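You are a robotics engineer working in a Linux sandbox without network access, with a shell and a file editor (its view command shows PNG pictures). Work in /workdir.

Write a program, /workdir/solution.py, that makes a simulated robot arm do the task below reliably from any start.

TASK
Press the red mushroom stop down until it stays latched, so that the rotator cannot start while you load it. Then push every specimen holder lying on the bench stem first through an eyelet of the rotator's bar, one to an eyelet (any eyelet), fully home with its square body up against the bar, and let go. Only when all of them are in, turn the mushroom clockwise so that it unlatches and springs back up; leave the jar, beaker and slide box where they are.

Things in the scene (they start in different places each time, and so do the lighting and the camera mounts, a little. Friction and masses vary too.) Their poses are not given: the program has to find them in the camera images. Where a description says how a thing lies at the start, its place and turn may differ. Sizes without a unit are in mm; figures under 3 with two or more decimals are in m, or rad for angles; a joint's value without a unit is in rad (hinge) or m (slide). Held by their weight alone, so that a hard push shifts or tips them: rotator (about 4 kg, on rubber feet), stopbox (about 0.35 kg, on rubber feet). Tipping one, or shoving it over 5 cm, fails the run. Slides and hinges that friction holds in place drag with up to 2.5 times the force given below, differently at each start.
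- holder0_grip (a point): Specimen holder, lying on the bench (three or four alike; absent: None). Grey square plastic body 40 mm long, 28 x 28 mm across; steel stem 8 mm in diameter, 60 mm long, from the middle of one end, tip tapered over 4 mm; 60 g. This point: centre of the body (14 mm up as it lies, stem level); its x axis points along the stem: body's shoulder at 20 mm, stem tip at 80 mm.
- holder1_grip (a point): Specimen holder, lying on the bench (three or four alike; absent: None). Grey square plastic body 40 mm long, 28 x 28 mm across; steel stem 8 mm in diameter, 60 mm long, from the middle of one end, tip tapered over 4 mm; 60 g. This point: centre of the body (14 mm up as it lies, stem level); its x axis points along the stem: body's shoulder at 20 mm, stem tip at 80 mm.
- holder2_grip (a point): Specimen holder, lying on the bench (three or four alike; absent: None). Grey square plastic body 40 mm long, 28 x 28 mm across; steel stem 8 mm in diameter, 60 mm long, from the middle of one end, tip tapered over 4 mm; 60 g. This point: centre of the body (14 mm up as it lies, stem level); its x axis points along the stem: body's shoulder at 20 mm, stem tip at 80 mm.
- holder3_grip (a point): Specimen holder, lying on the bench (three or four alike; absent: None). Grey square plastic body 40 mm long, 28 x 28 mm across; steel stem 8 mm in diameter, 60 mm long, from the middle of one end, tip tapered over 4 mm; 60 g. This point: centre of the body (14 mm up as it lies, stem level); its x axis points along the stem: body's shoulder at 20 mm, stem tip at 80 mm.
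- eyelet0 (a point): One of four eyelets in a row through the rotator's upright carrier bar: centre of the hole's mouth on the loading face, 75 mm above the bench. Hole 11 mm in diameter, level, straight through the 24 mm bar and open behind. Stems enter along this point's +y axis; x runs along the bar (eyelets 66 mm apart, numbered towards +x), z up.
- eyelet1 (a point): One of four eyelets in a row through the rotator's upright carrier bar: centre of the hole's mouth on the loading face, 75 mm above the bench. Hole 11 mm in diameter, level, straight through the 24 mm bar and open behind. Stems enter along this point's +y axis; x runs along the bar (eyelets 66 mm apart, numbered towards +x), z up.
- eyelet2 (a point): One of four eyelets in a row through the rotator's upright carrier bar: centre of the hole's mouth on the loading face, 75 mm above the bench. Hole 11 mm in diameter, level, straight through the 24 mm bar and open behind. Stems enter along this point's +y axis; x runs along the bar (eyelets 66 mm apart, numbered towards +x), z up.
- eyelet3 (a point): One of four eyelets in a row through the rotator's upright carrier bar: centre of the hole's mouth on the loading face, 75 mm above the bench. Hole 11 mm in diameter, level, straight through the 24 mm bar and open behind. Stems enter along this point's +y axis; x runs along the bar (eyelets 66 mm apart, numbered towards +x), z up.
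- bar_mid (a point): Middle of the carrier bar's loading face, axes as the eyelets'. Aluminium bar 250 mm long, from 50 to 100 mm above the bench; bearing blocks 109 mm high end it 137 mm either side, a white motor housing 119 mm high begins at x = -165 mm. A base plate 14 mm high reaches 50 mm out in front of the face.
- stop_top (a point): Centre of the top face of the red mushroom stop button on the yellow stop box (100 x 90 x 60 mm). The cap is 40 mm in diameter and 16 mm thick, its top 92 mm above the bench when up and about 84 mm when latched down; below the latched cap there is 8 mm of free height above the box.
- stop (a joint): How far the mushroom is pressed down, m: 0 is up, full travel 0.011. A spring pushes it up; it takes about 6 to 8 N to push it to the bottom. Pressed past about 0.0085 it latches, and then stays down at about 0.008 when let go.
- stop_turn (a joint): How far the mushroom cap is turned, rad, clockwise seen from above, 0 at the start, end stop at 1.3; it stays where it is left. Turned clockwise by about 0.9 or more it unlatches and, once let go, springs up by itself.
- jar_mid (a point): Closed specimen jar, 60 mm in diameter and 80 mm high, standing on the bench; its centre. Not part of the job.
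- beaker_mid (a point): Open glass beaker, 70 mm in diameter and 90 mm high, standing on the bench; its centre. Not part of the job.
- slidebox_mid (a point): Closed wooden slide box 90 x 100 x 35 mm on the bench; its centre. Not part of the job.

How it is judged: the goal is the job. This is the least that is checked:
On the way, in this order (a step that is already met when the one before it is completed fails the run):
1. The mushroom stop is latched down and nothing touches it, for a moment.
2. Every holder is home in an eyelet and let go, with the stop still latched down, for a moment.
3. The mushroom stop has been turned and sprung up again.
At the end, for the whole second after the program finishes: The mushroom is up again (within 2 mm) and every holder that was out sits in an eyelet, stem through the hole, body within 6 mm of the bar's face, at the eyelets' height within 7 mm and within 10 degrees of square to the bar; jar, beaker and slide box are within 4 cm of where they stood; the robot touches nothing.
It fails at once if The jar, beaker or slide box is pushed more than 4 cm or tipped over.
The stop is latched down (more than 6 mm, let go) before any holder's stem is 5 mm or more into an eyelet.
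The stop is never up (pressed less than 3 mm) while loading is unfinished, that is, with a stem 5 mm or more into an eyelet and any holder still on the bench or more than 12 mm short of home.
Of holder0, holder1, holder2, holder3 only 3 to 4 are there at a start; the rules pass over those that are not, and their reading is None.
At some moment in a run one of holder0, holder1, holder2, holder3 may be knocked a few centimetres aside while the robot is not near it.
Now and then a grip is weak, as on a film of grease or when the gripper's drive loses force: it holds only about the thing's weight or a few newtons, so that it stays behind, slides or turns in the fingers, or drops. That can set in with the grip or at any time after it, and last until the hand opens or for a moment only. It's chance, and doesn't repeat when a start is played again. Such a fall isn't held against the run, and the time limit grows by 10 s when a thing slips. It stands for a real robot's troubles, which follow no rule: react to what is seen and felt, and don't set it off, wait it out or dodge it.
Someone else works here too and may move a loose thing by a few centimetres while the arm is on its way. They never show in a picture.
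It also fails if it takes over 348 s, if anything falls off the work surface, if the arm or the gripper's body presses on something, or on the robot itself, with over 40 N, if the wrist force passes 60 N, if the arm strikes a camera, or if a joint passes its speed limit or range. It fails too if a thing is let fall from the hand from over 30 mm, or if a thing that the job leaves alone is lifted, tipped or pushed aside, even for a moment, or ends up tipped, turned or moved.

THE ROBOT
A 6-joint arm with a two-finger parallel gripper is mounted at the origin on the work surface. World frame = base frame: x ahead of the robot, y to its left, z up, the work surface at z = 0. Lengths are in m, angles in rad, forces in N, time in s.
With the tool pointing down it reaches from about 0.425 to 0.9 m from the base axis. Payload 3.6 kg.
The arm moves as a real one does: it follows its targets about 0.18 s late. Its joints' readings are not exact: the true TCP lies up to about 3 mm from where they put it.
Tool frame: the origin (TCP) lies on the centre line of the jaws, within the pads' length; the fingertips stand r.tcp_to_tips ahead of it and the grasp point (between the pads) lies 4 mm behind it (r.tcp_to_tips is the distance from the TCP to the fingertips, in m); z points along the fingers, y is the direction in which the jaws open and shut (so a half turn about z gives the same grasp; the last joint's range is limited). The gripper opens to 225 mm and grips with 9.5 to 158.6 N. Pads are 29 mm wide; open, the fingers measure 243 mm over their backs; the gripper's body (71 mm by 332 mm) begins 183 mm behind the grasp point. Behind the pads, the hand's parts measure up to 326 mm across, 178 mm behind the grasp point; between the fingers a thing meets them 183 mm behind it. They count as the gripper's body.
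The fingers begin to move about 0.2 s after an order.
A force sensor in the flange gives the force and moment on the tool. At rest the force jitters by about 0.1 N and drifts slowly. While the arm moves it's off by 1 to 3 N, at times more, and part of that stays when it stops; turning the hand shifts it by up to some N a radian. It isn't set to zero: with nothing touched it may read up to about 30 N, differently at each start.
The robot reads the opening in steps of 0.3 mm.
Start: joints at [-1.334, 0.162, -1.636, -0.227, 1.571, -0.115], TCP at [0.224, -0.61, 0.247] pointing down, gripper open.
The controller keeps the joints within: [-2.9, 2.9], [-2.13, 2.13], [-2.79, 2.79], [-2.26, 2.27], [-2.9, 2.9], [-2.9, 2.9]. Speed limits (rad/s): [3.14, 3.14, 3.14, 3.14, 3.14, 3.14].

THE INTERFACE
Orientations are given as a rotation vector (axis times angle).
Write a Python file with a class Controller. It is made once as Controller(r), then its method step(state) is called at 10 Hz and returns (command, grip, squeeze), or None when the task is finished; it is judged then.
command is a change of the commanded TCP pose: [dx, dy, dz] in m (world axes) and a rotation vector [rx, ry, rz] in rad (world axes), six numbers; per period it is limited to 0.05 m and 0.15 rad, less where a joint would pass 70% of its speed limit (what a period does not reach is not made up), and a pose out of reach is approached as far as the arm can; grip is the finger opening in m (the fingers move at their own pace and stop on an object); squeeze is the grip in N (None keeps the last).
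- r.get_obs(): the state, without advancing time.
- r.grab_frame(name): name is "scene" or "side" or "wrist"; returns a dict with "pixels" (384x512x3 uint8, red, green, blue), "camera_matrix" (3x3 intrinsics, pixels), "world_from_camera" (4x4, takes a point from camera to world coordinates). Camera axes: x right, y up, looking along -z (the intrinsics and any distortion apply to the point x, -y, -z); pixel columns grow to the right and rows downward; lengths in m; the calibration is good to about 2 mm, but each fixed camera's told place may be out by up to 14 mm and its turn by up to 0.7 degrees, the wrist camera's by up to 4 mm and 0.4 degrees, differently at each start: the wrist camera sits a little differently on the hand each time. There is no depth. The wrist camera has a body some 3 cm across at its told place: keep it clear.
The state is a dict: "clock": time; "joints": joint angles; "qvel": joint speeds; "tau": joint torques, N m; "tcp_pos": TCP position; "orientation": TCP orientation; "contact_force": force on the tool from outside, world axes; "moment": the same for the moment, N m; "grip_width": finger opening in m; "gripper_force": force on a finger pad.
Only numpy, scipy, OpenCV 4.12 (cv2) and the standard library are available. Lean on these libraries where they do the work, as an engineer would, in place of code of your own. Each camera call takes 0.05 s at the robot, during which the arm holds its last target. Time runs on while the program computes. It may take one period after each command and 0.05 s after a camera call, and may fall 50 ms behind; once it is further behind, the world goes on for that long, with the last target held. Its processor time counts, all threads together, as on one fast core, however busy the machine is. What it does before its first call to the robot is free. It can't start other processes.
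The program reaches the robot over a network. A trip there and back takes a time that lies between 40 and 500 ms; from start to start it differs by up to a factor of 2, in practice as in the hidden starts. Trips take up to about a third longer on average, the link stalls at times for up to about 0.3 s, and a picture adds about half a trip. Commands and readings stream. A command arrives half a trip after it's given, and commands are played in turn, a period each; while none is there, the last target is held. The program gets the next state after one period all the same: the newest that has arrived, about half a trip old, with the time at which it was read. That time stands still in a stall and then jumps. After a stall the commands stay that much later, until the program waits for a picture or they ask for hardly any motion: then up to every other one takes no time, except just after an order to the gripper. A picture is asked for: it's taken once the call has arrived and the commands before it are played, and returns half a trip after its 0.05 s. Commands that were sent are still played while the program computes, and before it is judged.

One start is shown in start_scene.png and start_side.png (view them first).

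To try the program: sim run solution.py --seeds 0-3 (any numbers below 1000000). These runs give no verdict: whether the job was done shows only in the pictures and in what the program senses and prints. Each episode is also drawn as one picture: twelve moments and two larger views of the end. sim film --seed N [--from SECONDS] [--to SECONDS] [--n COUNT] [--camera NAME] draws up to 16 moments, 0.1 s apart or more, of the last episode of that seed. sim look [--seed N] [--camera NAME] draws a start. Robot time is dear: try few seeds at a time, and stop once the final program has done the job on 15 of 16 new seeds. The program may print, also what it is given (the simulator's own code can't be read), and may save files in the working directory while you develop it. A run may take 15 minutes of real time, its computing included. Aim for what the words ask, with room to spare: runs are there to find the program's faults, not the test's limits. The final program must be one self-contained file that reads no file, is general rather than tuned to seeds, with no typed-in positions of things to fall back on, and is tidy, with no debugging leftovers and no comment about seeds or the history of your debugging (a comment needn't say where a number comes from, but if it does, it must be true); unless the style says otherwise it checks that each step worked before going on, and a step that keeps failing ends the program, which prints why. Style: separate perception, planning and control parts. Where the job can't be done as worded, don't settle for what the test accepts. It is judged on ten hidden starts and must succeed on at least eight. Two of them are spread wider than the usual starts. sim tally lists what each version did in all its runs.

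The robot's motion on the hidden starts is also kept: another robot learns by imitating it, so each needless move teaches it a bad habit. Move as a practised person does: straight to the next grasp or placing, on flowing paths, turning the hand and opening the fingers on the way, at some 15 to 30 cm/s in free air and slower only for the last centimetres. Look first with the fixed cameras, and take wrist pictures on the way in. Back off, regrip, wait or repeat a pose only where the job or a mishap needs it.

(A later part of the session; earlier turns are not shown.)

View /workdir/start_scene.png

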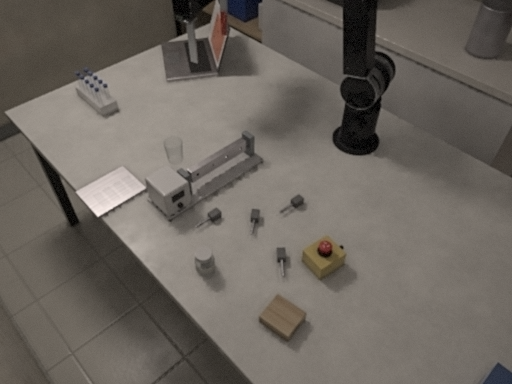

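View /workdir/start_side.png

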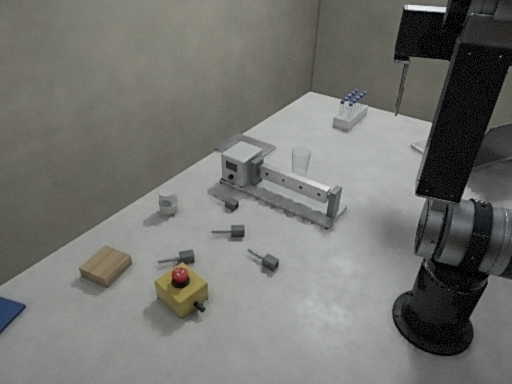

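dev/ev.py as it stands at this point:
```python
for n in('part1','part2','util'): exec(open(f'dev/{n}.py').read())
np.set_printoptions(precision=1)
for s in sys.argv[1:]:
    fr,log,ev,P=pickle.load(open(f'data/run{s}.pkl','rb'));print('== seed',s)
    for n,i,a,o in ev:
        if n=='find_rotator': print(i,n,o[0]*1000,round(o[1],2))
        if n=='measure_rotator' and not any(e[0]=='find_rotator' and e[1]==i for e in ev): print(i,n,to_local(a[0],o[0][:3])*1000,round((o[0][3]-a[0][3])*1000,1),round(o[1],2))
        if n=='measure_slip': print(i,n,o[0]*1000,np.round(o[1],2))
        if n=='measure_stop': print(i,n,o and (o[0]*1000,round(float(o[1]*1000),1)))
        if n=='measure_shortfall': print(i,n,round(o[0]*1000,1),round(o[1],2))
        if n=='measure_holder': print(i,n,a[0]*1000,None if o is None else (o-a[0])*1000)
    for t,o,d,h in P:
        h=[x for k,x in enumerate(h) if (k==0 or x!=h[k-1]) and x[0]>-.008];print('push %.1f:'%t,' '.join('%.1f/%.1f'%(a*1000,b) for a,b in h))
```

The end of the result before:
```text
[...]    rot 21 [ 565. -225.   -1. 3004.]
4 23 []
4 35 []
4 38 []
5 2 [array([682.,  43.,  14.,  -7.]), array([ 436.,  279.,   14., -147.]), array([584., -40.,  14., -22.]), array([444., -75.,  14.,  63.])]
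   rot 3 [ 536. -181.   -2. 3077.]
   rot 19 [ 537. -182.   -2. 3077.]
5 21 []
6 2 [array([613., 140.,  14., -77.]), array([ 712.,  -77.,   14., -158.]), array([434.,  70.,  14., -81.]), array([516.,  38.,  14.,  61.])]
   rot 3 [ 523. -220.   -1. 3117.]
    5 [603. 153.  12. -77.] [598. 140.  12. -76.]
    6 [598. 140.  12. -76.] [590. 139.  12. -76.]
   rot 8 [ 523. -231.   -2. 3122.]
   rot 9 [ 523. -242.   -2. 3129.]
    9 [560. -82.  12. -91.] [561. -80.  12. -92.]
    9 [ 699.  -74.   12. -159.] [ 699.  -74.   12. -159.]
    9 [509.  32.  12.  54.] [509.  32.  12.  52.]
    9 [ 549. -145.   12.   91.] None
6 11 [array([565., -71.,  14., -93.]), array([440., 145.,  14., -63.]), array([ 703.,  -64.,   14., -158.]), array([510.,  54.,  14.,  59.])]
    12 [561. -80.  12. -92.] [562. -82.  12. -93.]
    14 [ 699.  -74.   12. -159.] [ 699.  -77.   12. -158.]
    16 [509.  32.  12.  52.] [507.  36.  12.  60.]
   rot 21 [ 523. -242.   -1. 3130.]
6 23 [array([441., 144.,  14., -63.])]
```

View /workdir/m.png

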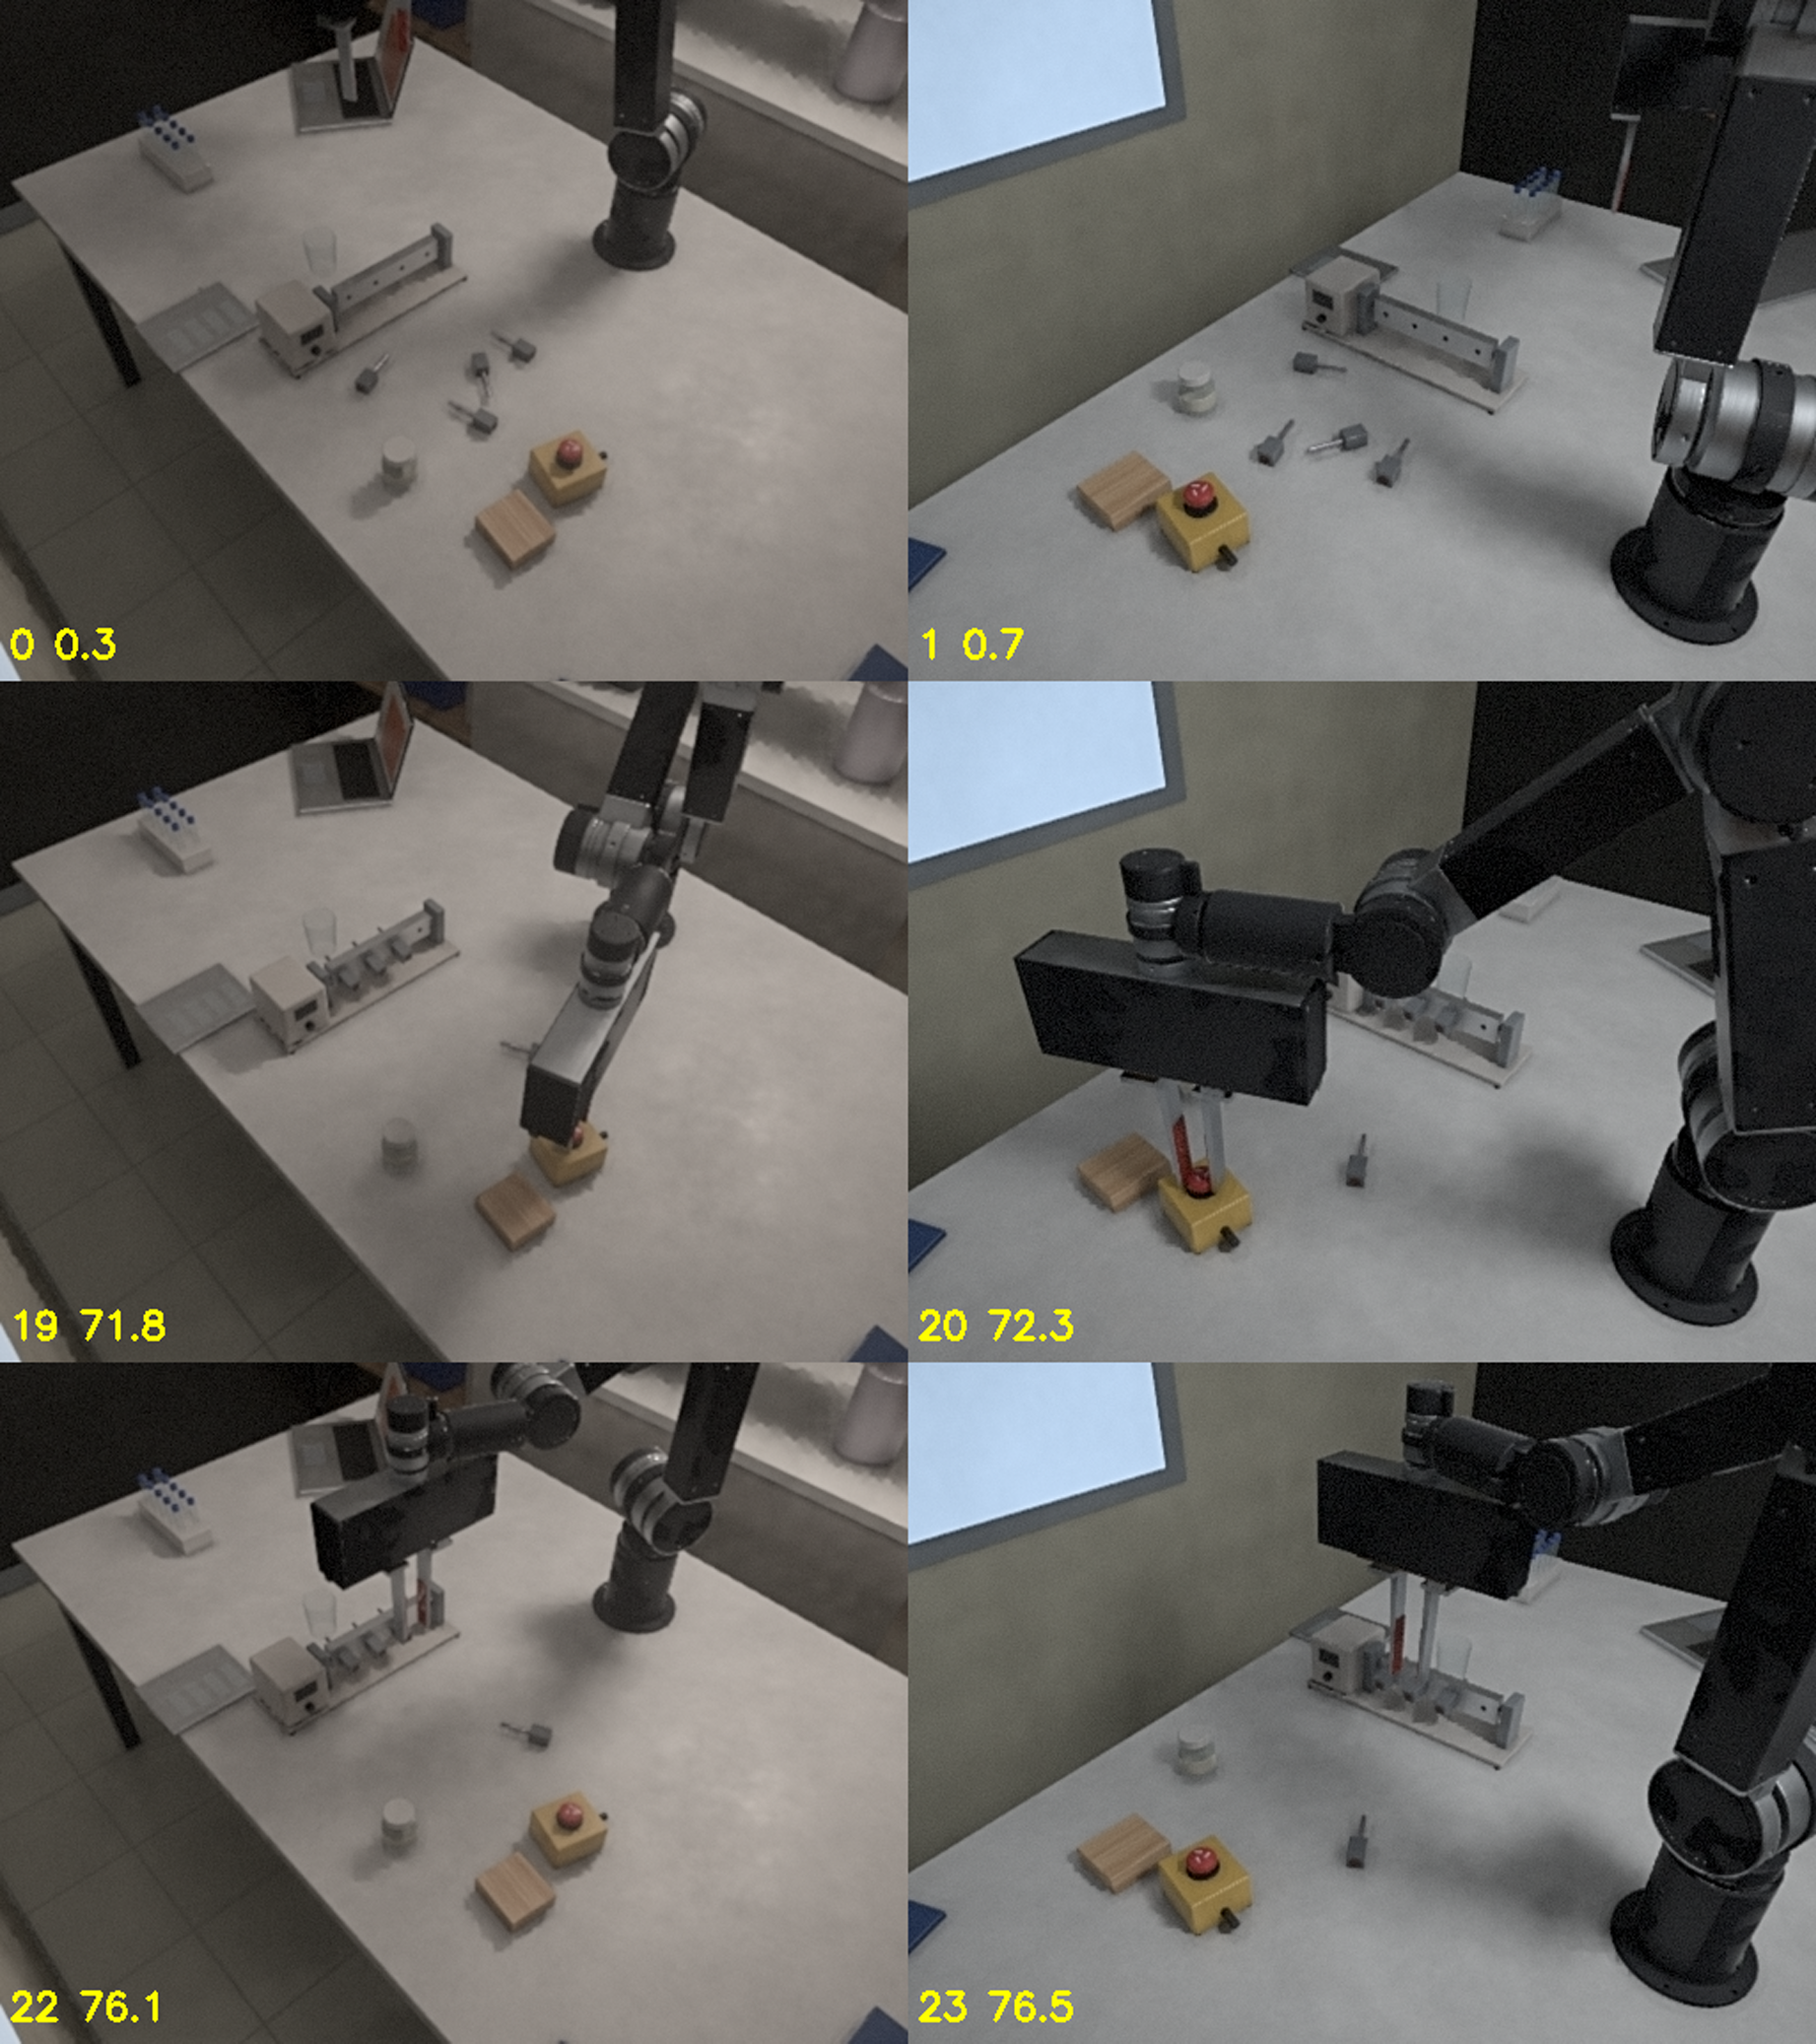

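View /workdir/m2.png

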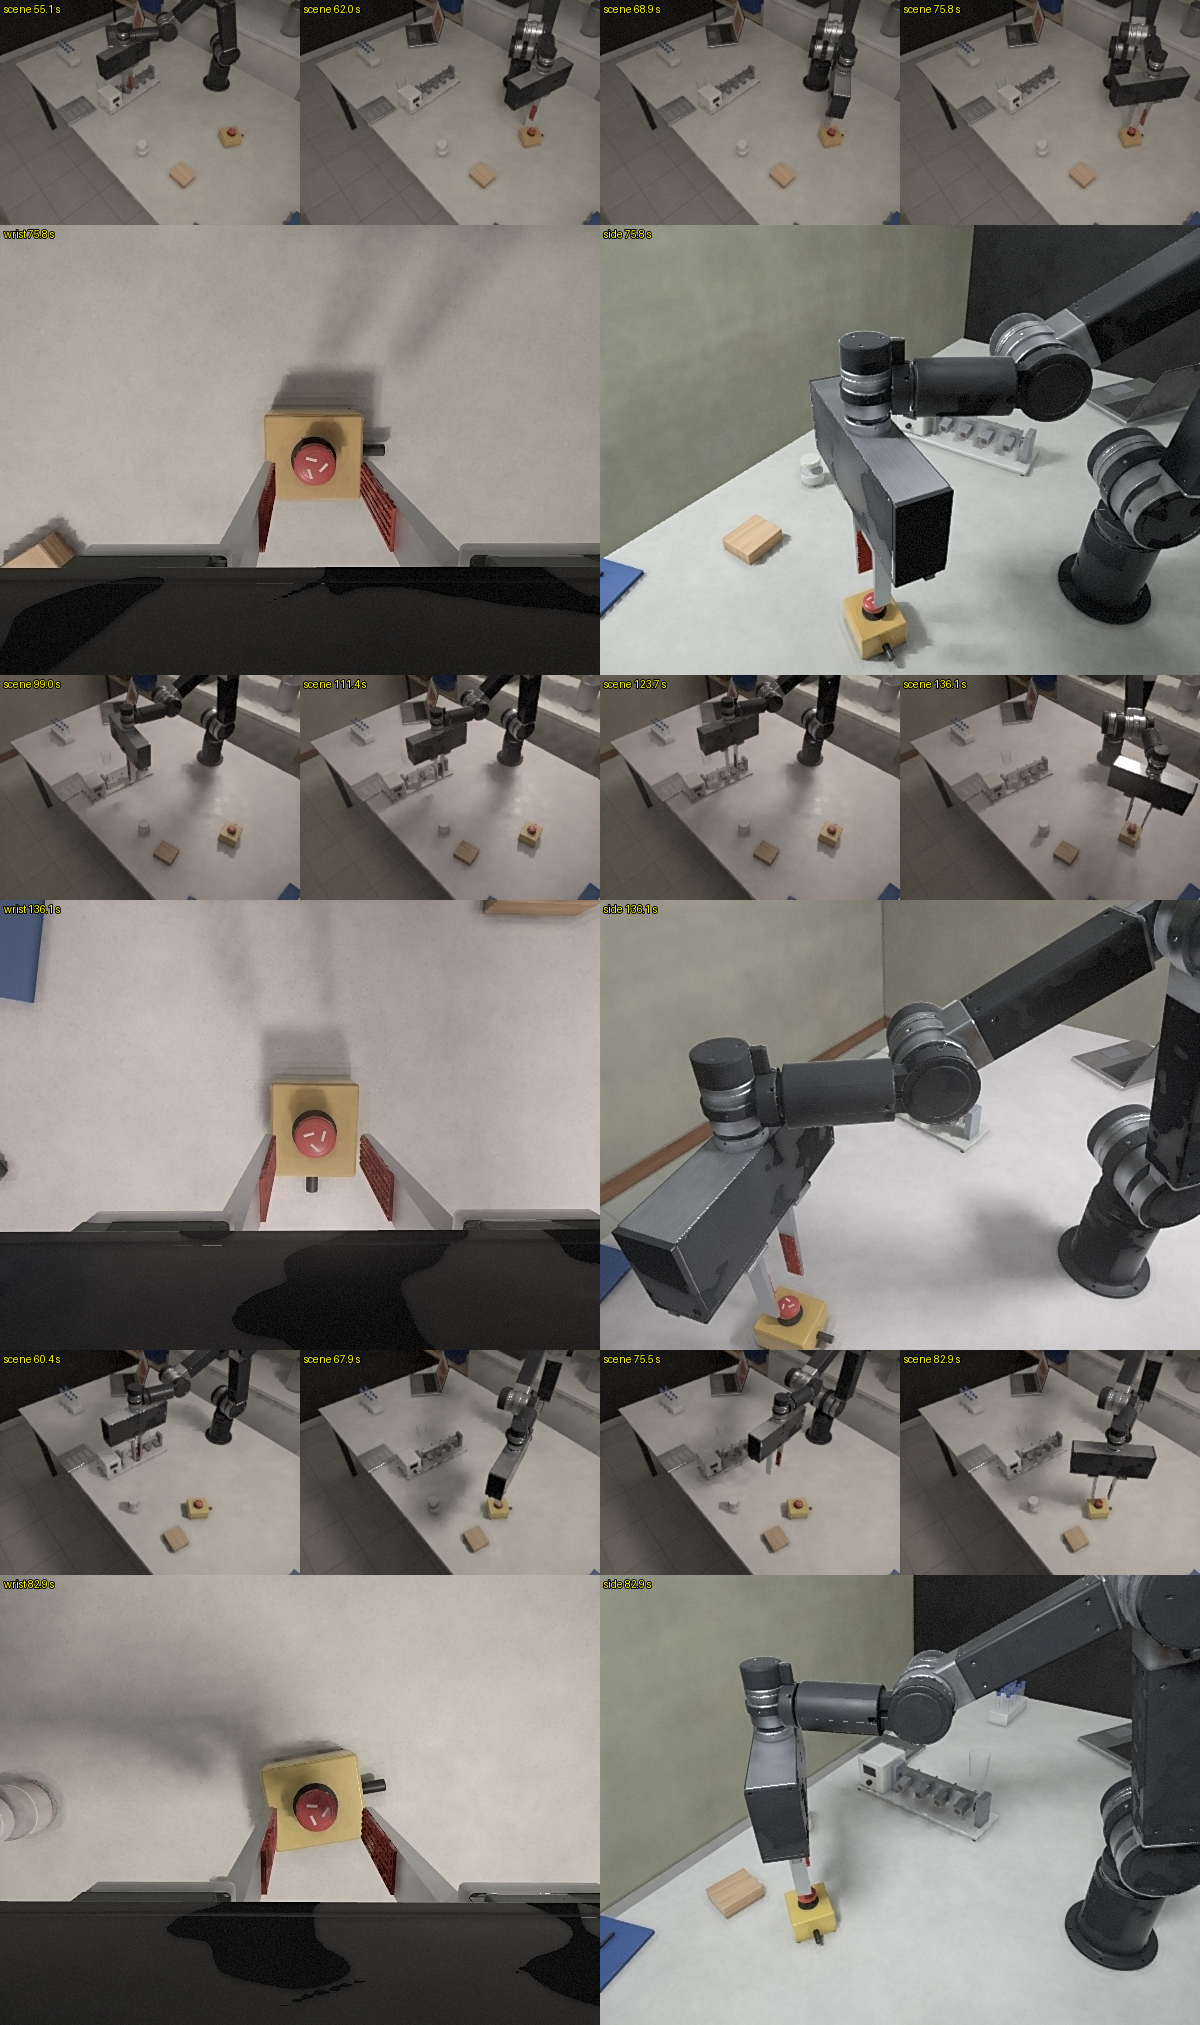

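```bash
cd /workdir && python3 dev/ev.py 3 4 5 6 | grep -E "push|seed|slip" | cut -c1-420
cat > dev/c2.py <<'E'
for n in('part1','part2','util'): exec(open(f'dev/{n}.py').read())
SAGGING = rigid([0, -SAG, 0], [0, 0, -4 * MM])
def parts(eye):
    e=transform(np.linalg.inv(SAGGING),eye)
    top=BODY_TOP; mid=top[:,:2].mean(1)
    b=BODY_OUTLINE.cue('shade',e); m=b.edges[:,:2].mean(1)
    rear=b.edges[(b.polarity!=0)&(b.edges[:,0,1]!=b.edges[:,1,1])&(m[:,0]<0)]
    along=top[:,0,0]!=top[:,1,0]
    body=[Cue('shade',top[along&(mid[:,0]<8*MM)&(mid[:,1]*s>0)],0) for s in(-1,1)]+[Cue('shade',rear,1)]
    side=3.8*MM*unit(np.array([0,-e[2],e[1]]))*[[1],[1],[0]]
    ax=line_edges([66*MM,0,0],[76*MM,0,0],[0,0,0],2.5*MM)
    stem=[Cue('shade',ax+side,1),Cue('shade',ax-side,1),Cue('shade',STEM_END,1)]
    return [[replace(c,edges=transform(SAGGING,c.edges)) for c in g] for g in (body,stem)]
S=np.arange(-4,45,.5)*MM
for s in (2,3,4,5,6):
    fr,log,ev,P=pickle.load(open(f'data/run{s}.pkl','rb'));c,W=cams(fr)
    R={}
    for n,i,a,o in ev:
        if n in('find_rotator','measure_rotator'): R[i]=o
    last=None
    for i,(rot,sup) in R.items():
        v=W(fr[i]);back=abs(wrap(v.hand[3]-rot[3]-np.pi/2))>1
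        if back: rot=last
        last=rot
        v.hide(to_world(rot,corners(BAR+[[-MM,-1.5*MM,49*MM],[MM,1.5*MM,0]])))
        out=''
        for e in range(4):
            seat=seat_pose(rot,e);sh=-S[:,None]*(turn(seat[3])@SAGGING[:3,0])
            g=[np.array([match_cue(v,q,seat,sh,0.7) for q in G]) for G in parts(to_local(seat,v.eye))]
            g=[np.cbrt(np.prod(np.maximum(x,0),0)) for x in g]
            out+=' | '+' '.join('%5.1f %.2f'%(S[x.argmax()]*1000,x.max()) for x in g)
        print(s,'%2d'%i,'B' if back else 'F','%3d'%(v.hand[2]*1000),out)
E
python3 dev/c2.py
```

```text
== seed 3
6 measure_slip [-0.   0.4  0.  -3.6 21.9] 1.0
8 measure_slip [-0.5  0.3  0.5 -1.8 -1.8] 1.0
10 measure_slip [  1.2  -0.2  -0.3  -2.4 -35.1] 0.97
12 measure_slip [  1.   -0.1  -0.2   0.7 -23.3] 0.99
push 7.3: -6.5/0.0 -3.7/-0.4 -2.1/-0.1 -0.6/-0.1 1.0/-0.1 1.8/5.3 3.3/6.1 4.2/8.7 5.5/4.1 6.4/3.9 7.2/3.6 7.9/3.7 9.5/4.7 10.4/4.9 10.8/4.7 11.5/4.9 11.6/4.6 11.6/4.8 11.9/5.8 12.4/7.3 12.1/3.9 11.1/3.6 7.9/-1.6
push 18.0: -7.8/0.0 -5.4/0.0 -4.3/0.0 -3.6/-0.2 -2.9/0.0 0.0/0.1 2.9/-0.1 5.2/0.4 7.6/0.6 10.7/0.7 15.3/0.8 22.7/1.2 30.3/-0.1 37.5/-0.1 45.8/-0.1 51.8/-1.2 55.9/-0.5 58.2/0.3 59.6/0.4 60.1/5.2
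push 27.8: -7.1/0.0 -5.4/0.0 -4.2/0.0 -3.4/0.6 -2.6/0.5 0.4/0.3 2.2/-0.2 6.1/0.2 7.8/0.7 11.2/0.8 15.1/-0.2 21.7/0.8 29.6/0.3 35.9/0.2 47.5/0.3 53.5/-0.2 57.3/0.9 59.1/1.4 60.1/5.1
push 38.6: -6.9/0.0 -5.8/0.0 -4.6/0.0 -3.2/0.5 -1.0/-0.3 2.2/0.3 4.5/-0.0 6.8/0.0 8.1/0.4 13.0/1.9 19.2/2.0 22.6/2.4 33.3/2.0 37.7/2.2 45.2/1.2 53.8/0.9 56.5/1.1 58.7/1.0 59.7/13.2
push 50.2: -8.0/0.0 -6.6/0.0 -5.0/0.0 -3.0/0.3 0.5/-0.9 2.3/0.0 3.7/0.1 5.9/0.5 9.3/0.8 10.9/1.5 18.4/2.0 24.2/1.5 33.2/0.4 39.0/0.8 46.7/0.8 53.2/0.6 56.8/0.1 58.9/0.9 60.1/1.1 60.3/1.7 60.4/7.9
== seed 4
6 measure_slip [ 1.9  0.5  1.  -1.7 -7.5] 0.98
8 measure_slip [ 0.6 -0.6 -0.1 -2.6 -0.1] 0.87
10 measure_slip [ 2.6  0.5 -0.1 -0.9 67.9] 0.8
11 measure_slip [ 2.6  0.5 -0.3 -1.4 68.5] 0.86
17 measure_slip [-19.7  -0.3   0.1   5.7 -33.8] 0.7
19 measure_slip [ 1.6  0.3  0.6 -5.9 -1.1] 0.88
25 measure_slip [ -9.7  -0.5   0.2   2.7 -58.7] 0.7
28 measure_slip [-0.2 -0.7  0.  -3.1  3.9] 0.6
30 measure_slip [  6.5  -0.   -0.    1.7 -15.7] 0.46
32 measure_slip [-0.5 -0.8 -0.  -0.5 -5.6] 0.6
push 8.3: -7.8/0.0 -7.0/0.0 -6.3/0.0 -4.3/0.0 -1.9/-0.8 -0.4/-0.3 1.4/-0.9 2.4/5.2 3.5/5.9 4.5/7.4 6.0/3.5 7.2/3.9 8.3/3.3 9.1/2.8 10.2/3.7 10.6/4.0 11.7/4.0 12.0/4.1 12.0/4.2 12.0/4.2 12.3/4.1 12.9/8.5 12.8/4.0 11.6/2.3 8.9/-1.2 4.6/0.0
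push 19.4: -7.4/0.0 -5.3/0.0 -3.3/-0.1 -1.4/-0.0 1.1/0.4 3.3/0.3 5.0/0.4 7.1/0.9 9.2/1.2 12.6/1.6 18.7/0.8 26.9/0.6 34.9/0.6 42.8/0.1 50.0/1.3 55.2/0.6 57.9/1.6 59.5/1.5 60.3/2.1 60.4/7.1
push 30.6: -6.6/0.0 -5.2/0.0 -4.0/0.0 -0.6/0.1 1.5/0.9 3.3/0.4 4.6/0.1 6.8/0.4 9.6/1.4 13.5/1.0 19.6/-0.6 27.8/-0.2 31.8/0.5 38.4/2.5 44.2/0.8 55.0/0.9 57.8/2.1 59.6/1.5 60.5/1.3 60.8/1.9 60.9/2.0 61.4/2.1 61.4/2.6 61.4/3.1 61.4/3.7
push 42.8: -6.5/0.0 -4.9/0.0 -3.3/-0.4 -0.5/0.3 0.7/0.3 2.2/12.4
push 46.6: -7.2/0.0 -4.8/0.0 -3.2/-0.4 -1.1/-0.5 1.0/-0.4 2.4/2.3 2.7/2.7 4.3/3.6 11.3/1.6 17.3/0.1 24.1/0.1 30.0/0.5 40.0/1.0 47.6/0.2 53.9/0.1 56.9/-0.2 59.0/0.2 60.1/0.4 60.5/3.7
push 51.9: 33.3/0.0 17.1/2.2 2.4/3.9 -5.9/0.0 -3.6/-0.3 -1.5/-0.2 2.4/-0.2 3.5/-0.4 5.1/0.1 6.5/-0.2 7.1/0.6 7.5/2.8 7.7/4.4
push 62.9: -1.3/-0.9 3.0/-0.4 5.7/-0.2 8.6/-1.4 14.7/-1.2 17.7/-0.2 20.7/-1.7 25.4/-0.5 28.9/-1.1 31.2/-0.6 33.5/-0.5 38.7/-1.4 42.6/-1.1 43.8/-0.7 49.3/-0.7 51.9/-1.1 56.3/-1.0 60.1/-1.1 63.6/-1.4 66.8/-0.4 70.3/-0.6 72.3/-0.8 75.6/-1.1 78.6/-1.1 80.2/-0.7
push 72.0: -7.0/0.0 -4.4/0.0 -2.8/-0.3 -1.0/-0.7 0.1/0.0 2.6/0.0 5.0/-0.3 6.2/0.0 8.6/0.1 12.7/0.1 19.1/0.7 26.6/0.1 34.3/-0.1 42.8/0.1 49.4/0.1 54.2/0.4 56.0/0.3 60.2/1.5 60.4/2.8 60.5/3.7
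push 77.3: 30.1/0.0 15.3/1.6 10.3/1.8 -3.0/2.8 -6.1/0.0 -3.6/-0.1 -0.3/-0.3 2.6/-0.0 4.1/0.3 5.7/0.3 6.7/0.3 7.1/0.6 7.4/1.6 7.7/3.3 7.9/5.3
push 88.3: -4.8/0.0 -2.4/-2.1 3.1/-0.5 9.8/-0.3 13.9/0.1 18.0/-0.5 23.4/-0.4 26.8/-0.4 31.4/-0.8 34.8/-0.9 37.8/-0.2 41.1/-0.4 45.5/6.5 50.3/6.3 53.5/6.2 57.5/6.6 60.8/5.5
push 100.6: -5.9/0.0 -4.0/0.0 -1.9/0.1 -0.3/0.8 1.9/-0.1 3.2/0.1 4.1/-0.1 7.0/0.4 10.2/1.2 12.6/0.9 19.5/1.0 29.1/1.7 36.8/1.4 45.8/1.4 52.2/0.8 54.8/1.0 58.4/1.6 59.6/7.4
push 110.2: -7.9/0.0 -4.8/0.0 4.5/0.2 8.5/0.1 11.7/0.5 16.2/0.3 18.0/0.9 21.6/0.9 26.0/0.4 27.7/0.6 36.5/0.1 40.8/0.4 44.1/0.0 47.0/0.3 47.5/-0.1 54.6/0.8 57.8/0.6 61.5/0.2 65.0/0.5 68.6/1.0 71.7/0.8 74.8/-0.1 77.3/0.1 80.1/0.5
push 119.2: -7.1/0.0 -4.8/0.0 -2.9/0.1 -1.2/0.6 0.3/0.4 1.1/0.5 4.1/0.3 6.3/0.5 8.7/0.8 10.7/0.8 17.6/1.0 25.8/1.5 32.3/2.0 38.9/2.7 42.2/2.3 50.8/1.7 55.9/1.9 58.2/2.0 59.3/15.1
== seed 5
6 measure_slip [ 0.1 -0.4 -0.2 -2.7  0.7] 0.98
8 measure_slip [ 0.9  0.4  0.1  2.4 12.9] 1.0
10 measure_slip [ 0.6  0.2 -0.3  0.2 -5. ] 1.0
12 measure_slip [  0.1   0.3   0.2  -0.1 193.1] 0.87
14 measure_slip [0.9 0.3 0.1 0.3 0. ] 0.95
push 7.9: -7.4/0.0 -6.7/0.0 -5.3/0.0 -0.6/-0.2 1.0/0.4 2.2/4.9 3.1/6.1 4.3/7.8 5.5/4.8 6.9/3.9 7.9/3.5 8.8/2.7 9.5/4.0 10.5/4.2 11.4/4.1 11.6/3.8 11.6/4.1 11.6/4.9 12.5/4.6 12.8/6.2 12.6/3.4 10.5/3.0 7.5/-1.7
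push 17.6: -6.1/0.0 -3.6/0.8 -1.8/0.7 0.0/0.4 1.3/0.5 2.4/0.7 5.8/0.8 7.8/0.8 10.4/2.2 15.4/2.2 22.6/1.1 31.1/0.0 35.8/-0.0 46.7/0.7 52.9/1.1 56.6/1.4 58.7/1.7 59.0/9.7
push 28.4: -7.9/0.0 -5.5/0.0 -3.4/0.0 -1.5/-0.3 0.1/0.2 2.5/0.6 4.2/0.3 5.8/0.0 7.8/0.6 10.2/1.7 11.2/2.1 19.1/1.4 29.5/0.7 37.4/0.1 42.7/-0.3 52.5/-1.1 56.3/-1.1 58.8/-0.4 59.7/-0.1 59.9/9.3
push 38.6: -7.8/0.0 -4.0/0.0 -2.1/-0.1 -0.2/-0.0 1.5/-0.2 3.4/-0.6 5.4/-0.1 7.6/0.6 8.5/0.6 12.4/1.3 19.3/0.4 23.7/-0.4 30.3/-0.2 44.7/-0.3 51.4/-0.8 54.9/0.2 57.7/0.2 59.7/0.0 60.1/6.0
push 49.1: -7.4/0.0 -3.0/-1.5 2.8/-0.7 8.3/0.8 10.8/-0.0 15.0/-0.6 20.4/0.2 26.0/0.5 29.9/-0.4 32.9/-0.6 37.7/-0.0 40.7/-0.4 45.2/-0.4 49.8/-1.0 53.4/0.2 56.7/-0.1 61.6/-0.6 64.5/0.3 68.5/-0.0 72.7/-0.2 75.6/0.2 77.7/-0.3
push 60.4: -7.3/0.0 -4.2/0.0 -2.0/-0.3 0.4/0.2 1.8/-0.1 4.2/0.4 5.8/0.7 7.8/0.2 10.1/1.1 16.9/0.9 23.5/1.1 31.8/1.1 36.3/0.6 47.7/0.9 52.3/0.0 56.7/0.4 58.6/1.0 59.6/0.9 60.2/2.6 60.3/5.5
== seed 6
7 measure_slip [ 1.1  0.3  0.2  0.8 74.7] 0.96
8 measure_slip [ 1.   0.3  0.2  1.  65.1] 0.96
13 measure_slip [ 1.5  0.3  0.9 -5.8  4.4] 1.0
15 measure_slip [ 0.7  0.2  0.5 -5.5 -3.7] 0.94
17 measure_slip [ 1.5  0.3  1.  -5.1  6. ] 1.0
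push 7.6: -6.7/0.0 -3.6/0.4 -1.9/0.5 -0.8/-0.0 -0.3/0.5 1.4/0.2 2.6/6.0 3.7/6.1 4.3/6.4 6.0/4.3 7.4/3.9 8.5/4.5 9.4/4.9 10.6/5.0 11.3/4.6 12.0/5.0 12.1/5.2 12.2/5.2 12.2/5.2 12.4/5.7 12.9/11.8 12.8/6.0 12.5/3.8 9.1/0.2 5.7/-0.5
push 21.9: -5.7/0.0 -4.1/0.0 -2.5/0.8 -0.3/0.5 0.8/3.8 1.3/11.6
push 25.6: -7.4/0.0 -6.1/0.0 -4.4/0.0 -1.5/0.4 0.1/0.1 1.5/5.5 2.0/13.0
push 29.3: -1.5/0.5 3.6/0.9 6.8/0.4 10.7/1.4 13.3/0.8 16.3/-0.4 19.5/0.4 24.2/1.4 27.7/1.0 31.4/0.1 34.5/0.5 38.2/0.3 40.8/0.5 42.9/0.7 45.8/0.1 52.2/0.9 55.8/0.5 58.0/0.8 60.7/0.9 66.3/0.8 69.5/0.7 72.1/1.4 75.9/0.9 78.7/0.8 80.3/1.0
push 41.1: -6.1/0.0 -4.5/0.0 -2.7/0.7 -1.6/-0.1 -0.2/0.5 2.6/0.6 3.8/0.4 5.9/0.5 9.6/1.2 15.4/1.7 21.4/1.5 28.9/0.9 33.4/0.8 38.6/1.3 50.7/1.7 55.6/0.9 57.9/1.0 59.6/1.3 60.3/1.1 60.4/5.1
push 51.2: -7.5/0.0 -6.5/0.0 -4.7/0.0 -3.2/0.2 -1.6/0.4 0.3/0.6 2.7/0.5 5.2/0.8 7.2/1.1 10.1/2.0 14.4/2.3 18.0/2.4 27.0/2.2 36.0/0.8 43.2/1.2 50.7/0.9 55.0/1.9 57.6/2.1 59.4/2.4 60.2/6.5
push 63.4: -7.1/0.0 -5.3/0.0 -3.5/0.1 -1.8/0.5 -0.2/-0.3 1.2/-0.4 2.1/0.0 5.8/-0.1 8.1/0.2 9.1/0.7 11.8/0.6 22.7/0.6 29.7/1.3 36.9/1.5 44.0/1.7 52.7/1.4 56.5/1.6 58.4/1.9 60.2/1.5 60.4/8.2
2  3 F 161  |  -4.0 0.00  -4.0 0.00 |  40.0 0.00  -4.0 0.00 |  -4.0 0.00  -4.0 0.00 |  -4.0 0.00   9.0 0.03
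2  6 F 132  |  -4.0 0.00  -4.0 0.00 |  -4.0 0.00  -4.0 0.00 |  -4.0 0.00  -4.0 0.00 |  -4.0 0.00  -4.0 0.00
2  8 F 133  |  -4.0 0.00   1.0 0.04 |  -4.0 0.00  -4.0 0.00 |   2.5 0.43   1.0 0.59 |  -4.0 0.00  -4.0 0.00
2 10 F 153  |  -4.0 0.00   0.5 0.03 |  -4.0 0.00  -4.0 0.00 |   4.0 0.67   1.5 0.65 |  -4.0 0.00  -4.0 0.00
2 14 F 135  |  -4.0 0.00  -4.0 0.00 |  -4.0 0.00  -4.0 0.00 |   2.5 0.50   1.5 0.64 |  42.5 0.03  -4.0 0.00
2 16 F 135  |   8.0 0.72   6.5 0.54 |  -4.0 0.00  -4.0 0.00 |   4.0 0.41   1.5 0.64 |  -4.0 0.00  -4.0 0.00
2 18 F 131  |   5.5 0.08   6.5 0.63 |   2.5 0.66   2.0 0.62 |   3.0 0.67   1.5 0.64 |  -4.0 0.00  -4.0 0.00
2 21 F 161  |   6.5 0.49   6.0 0.62 |   3.0 0.80  19.5 0.73 |   2.0 0.53  19.5 0.66 |   2.5 0.54  19.0 0.67
2 24 F 161  |   3.0 0.53   1.5 0.58 |   1.5 0.77   1.5 0.65 |   2.0 0.59  20.5 0.63 |   3.0 0.68   1.0 0.64
3  3 F 166  |  -4.0 0.00  -4.0 0.00 |  -4.0 0.00  -4.0 0.00 |  -4.0 0.00  -4.0 0.00 |  -4.0 0.00  -4.0 0.00
3  6 F 133  |   9.0 0.12  -4.0 0.00 |  -4.0 0.00  -4.0 0.00 |  -2.5 0.01  -4.0 0.00 |  -4.0 0.00  -4.0 0.00
3  8 F 132  |   9.0 0.08  -4.0 0.00 |  -4.0 0.00  -4.0 0.00 |  -4.0 0.00  -4.0 0.00 |   2.5 0.76   2.0 0.70
3 10 B 134  |  -4.0 0.00  -4.0 0.00 |  -4.0 0.00  -4.0 0.00 |  12.0 0.38  -4.0 0.00 |   2.5 0.18  -4.0 0.00
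3 12 B 135  |  -4.0 0.00  -4.0 0.00 |  16.5 0.31  -4.0 0.00 |   1.5 0.31  -4.0 0.00 |   0.5 0.47  -4.0 0.00
3 13 B  76  |   2.5 0.21  -4.0 0.00 |   3.5 0.53  -4.0 0.00 |   3.0 0.40  -4.0 0.00 |   2.0 0.56  -4.0 0.00
3 17 F 156  |   4.0 0.48   1.5 0.55 |   3.5 0.78   2.0 0.56 |   3.5 0.81   1.5 0.51 |   2.5 0.72   2.0 0.65
4  3 F 161  |  -4.0 0.00  -4.0 0.00 |  -4.0 0.00  -4.0 0.00 |  -4.0 0.00  -4.0 0.00 |  -4.0 0.00  -4.0 0.00
4  6 F 134  |  11.5 0.04  -4.0 0.00 |  -4.0 0.00  -4.0 0.00 |  -4.0 0.00  -4.0 0.00 |  -4.0 0.00  -4.0 0.00
4  8 B 134  |  -4.0 0.00  -4.0 0.00 |  -4.0 0.00  -4.0 0.00 |  -4.0 0.00  -4.0 0.00 |  -4.0 0.00  -4.0 0.00
4 10 F 133  |  17.5 0.16  -4.0 0.00 |   3.0 0.70  -4.0 0.00 |  -4.0 0.00  -4.0 0.00 |   3.0 0.49  -4.0 0.00
4 11 F 126  |  18.0 0.04  -4.0 0.00 |   3.5 0.73  -3.5 0.26 |  -4.0 0.00  -4.0 0.00 |   4.0 0.39  -4.0 0.00
4 12 F  78  |  31.0 0.02  -4.0 0.00 |   1.5 0.74   1.5 0.50 |   1.0 0.85   1.5 0.54 |   1.0 0.31   1.5 0.27
4 13 F 157  |  -4.0 0.00  -4.0 0.00 |   7.0 0.30  -2.5 0.07 |   4.0 0.58  -4.0 0.00 |   3.0 0.66  -4.0 0.00
4 19 F 132  |  -4.0 0.00  -4.0 0.00 |   8.5 0.08  -4.0 0.00 |   3.0 0.25  -4.0 0.00 |   3.5 0.64  -4.0 0.00
4 20 F  77  |  -4.0 0.00  -4.0 0.00 |   1.5 0.82   1.5 0.41 |   4.0 0.25  -4.0 0.00 |   3.5 0.54  -4.0 0.00
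4 21 F 159  |  -4.0 0.00  -4.0 0.00 |   3.5 0.73  -4.0 0.00 |   3.5 0.59  -4.0 0.00 |   2.5 0.67  -4.0 0.00
4 28 B 134  |  -4.0 0.00  -4.0 0.00 |  -4.0 0.00  -4.0 0.00 |  33.0 0.22  -4.0 0.00 |   4.0 0.22  -4.0 0.00
4 32 B 129  |  -4.0 0.00  -4.0 0.00 |  -4.0 0.00  -4.0 0.00 |  -4.0 0.00  -4.0 0.00 |  -4.0 0.00  -4.0 0.00
5  3 F 161  |  -4.0 0.00  -4.0 0.00 |  -4.0 0.00  -4.0 0.00 |  -4.0 0.00  -4.0 0.00 |  -4.0 0.00  -4.0 0.00
5  6 B 131  |  -4.0 0.00  -4.0 0.00 |  -4.0 0.00  -4.0 0.00 |  -4.0 0.00  -4.0 0.00 |  -4.0 0.00  -4.0 0.00
5  8 F 130  |  -4.0 0.00  -4.0 0.00 |  -4.0 0.00  -4.0 0.00 |   3.0 0.74   1.5 0.68 |  -4.0 0.00  -4.0 0.00
5 10 F 132  |  -4.0 0.00  -4.0 0.00 |  -4.0 0.00  24.5 0.01 |   3.0 0.49   2.0 0.67 |   3.0 0.63   1.5 0.63
5 14 F 132  |  -4.0 0.00  -4.0 0.00 |   1.5 0.29   1.5 0.63 |   3.5 0.66  21.0 0.44 |   3.0 0.66   2.0 0.56
5 15 F  77  |   2.0 0.80   2.0 0.75 |   3.0 0.27   1.0 0.60 |  11.0 0.07   1.5 0.52 |   4.0 0.18   2.0 0.28
5 19 F 157  |   3.5 0.49   1.0 0.68 |   3.0 0.81   2.0 0.66 |   4.0 0.53   1.5 0.66 |   3.0 0.65   1.5 0.64
6  3 F 161  |  13.0 0.03  -4.0 0.00 |  -4.0 0.00  -4.0 0.00 |  12.0 0.02  -4.0 0.00 |  -4.0 0.00  -4.0 0.00
6  7 F 136  |  -4.0 0.00  -4.0 0.00 |  -4.0 0.00  -4.0 0.00 |  -4.0 0.00  -4.0 0.00 |  17.0 0.05  -4.0 0.00
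6  8 F 125  |  -4.0 0.00  -4.0 0.00 |  -4.0 0.00  -4.0 0.00 |  -4.0 0.00  -4.0 0.00 |  -4.0 0.00  -4.0 0.00
6  9 F 152  |  19.0 0.03  -4.0 0.00 |  -4.0 0.00  -4.0 0.00 |  -4.0 0.00  -4.0 0.00 |  -4.0 0.00  -4.0 0.00
6 13 F 130  |   7.5 0.04  -4.0 0.00 |  -4.0 0.00  -4.0 0.00 |  -4.0 0.00  -4.0 0.00 |  43.5 0.01  -4.0 0.00
6 15 F 132  |  -4.0 0.00  -4.0 0.00 |   3.5 0.44  -4.0 0.00 |  -4.0 0.00  -4.0 0.00 |  -4.0 0.00  -4.0 0.00
6 17 F 133  |   9.5 0.27  -3.0 0.07 |   3.0 0.78  -4.0 0.00 |  -4.0 0.00  -4.0 0.00 |  -4.0 0.00  -4.0 0.00
6 21 F 161  |   3.0 0.37  -4.0 0.00 |   2.5 0.63  -4.0 0.00 |   3.5 0.56  -4.0 0.00 |  -4.0 0.00  -4.0 0.00
```

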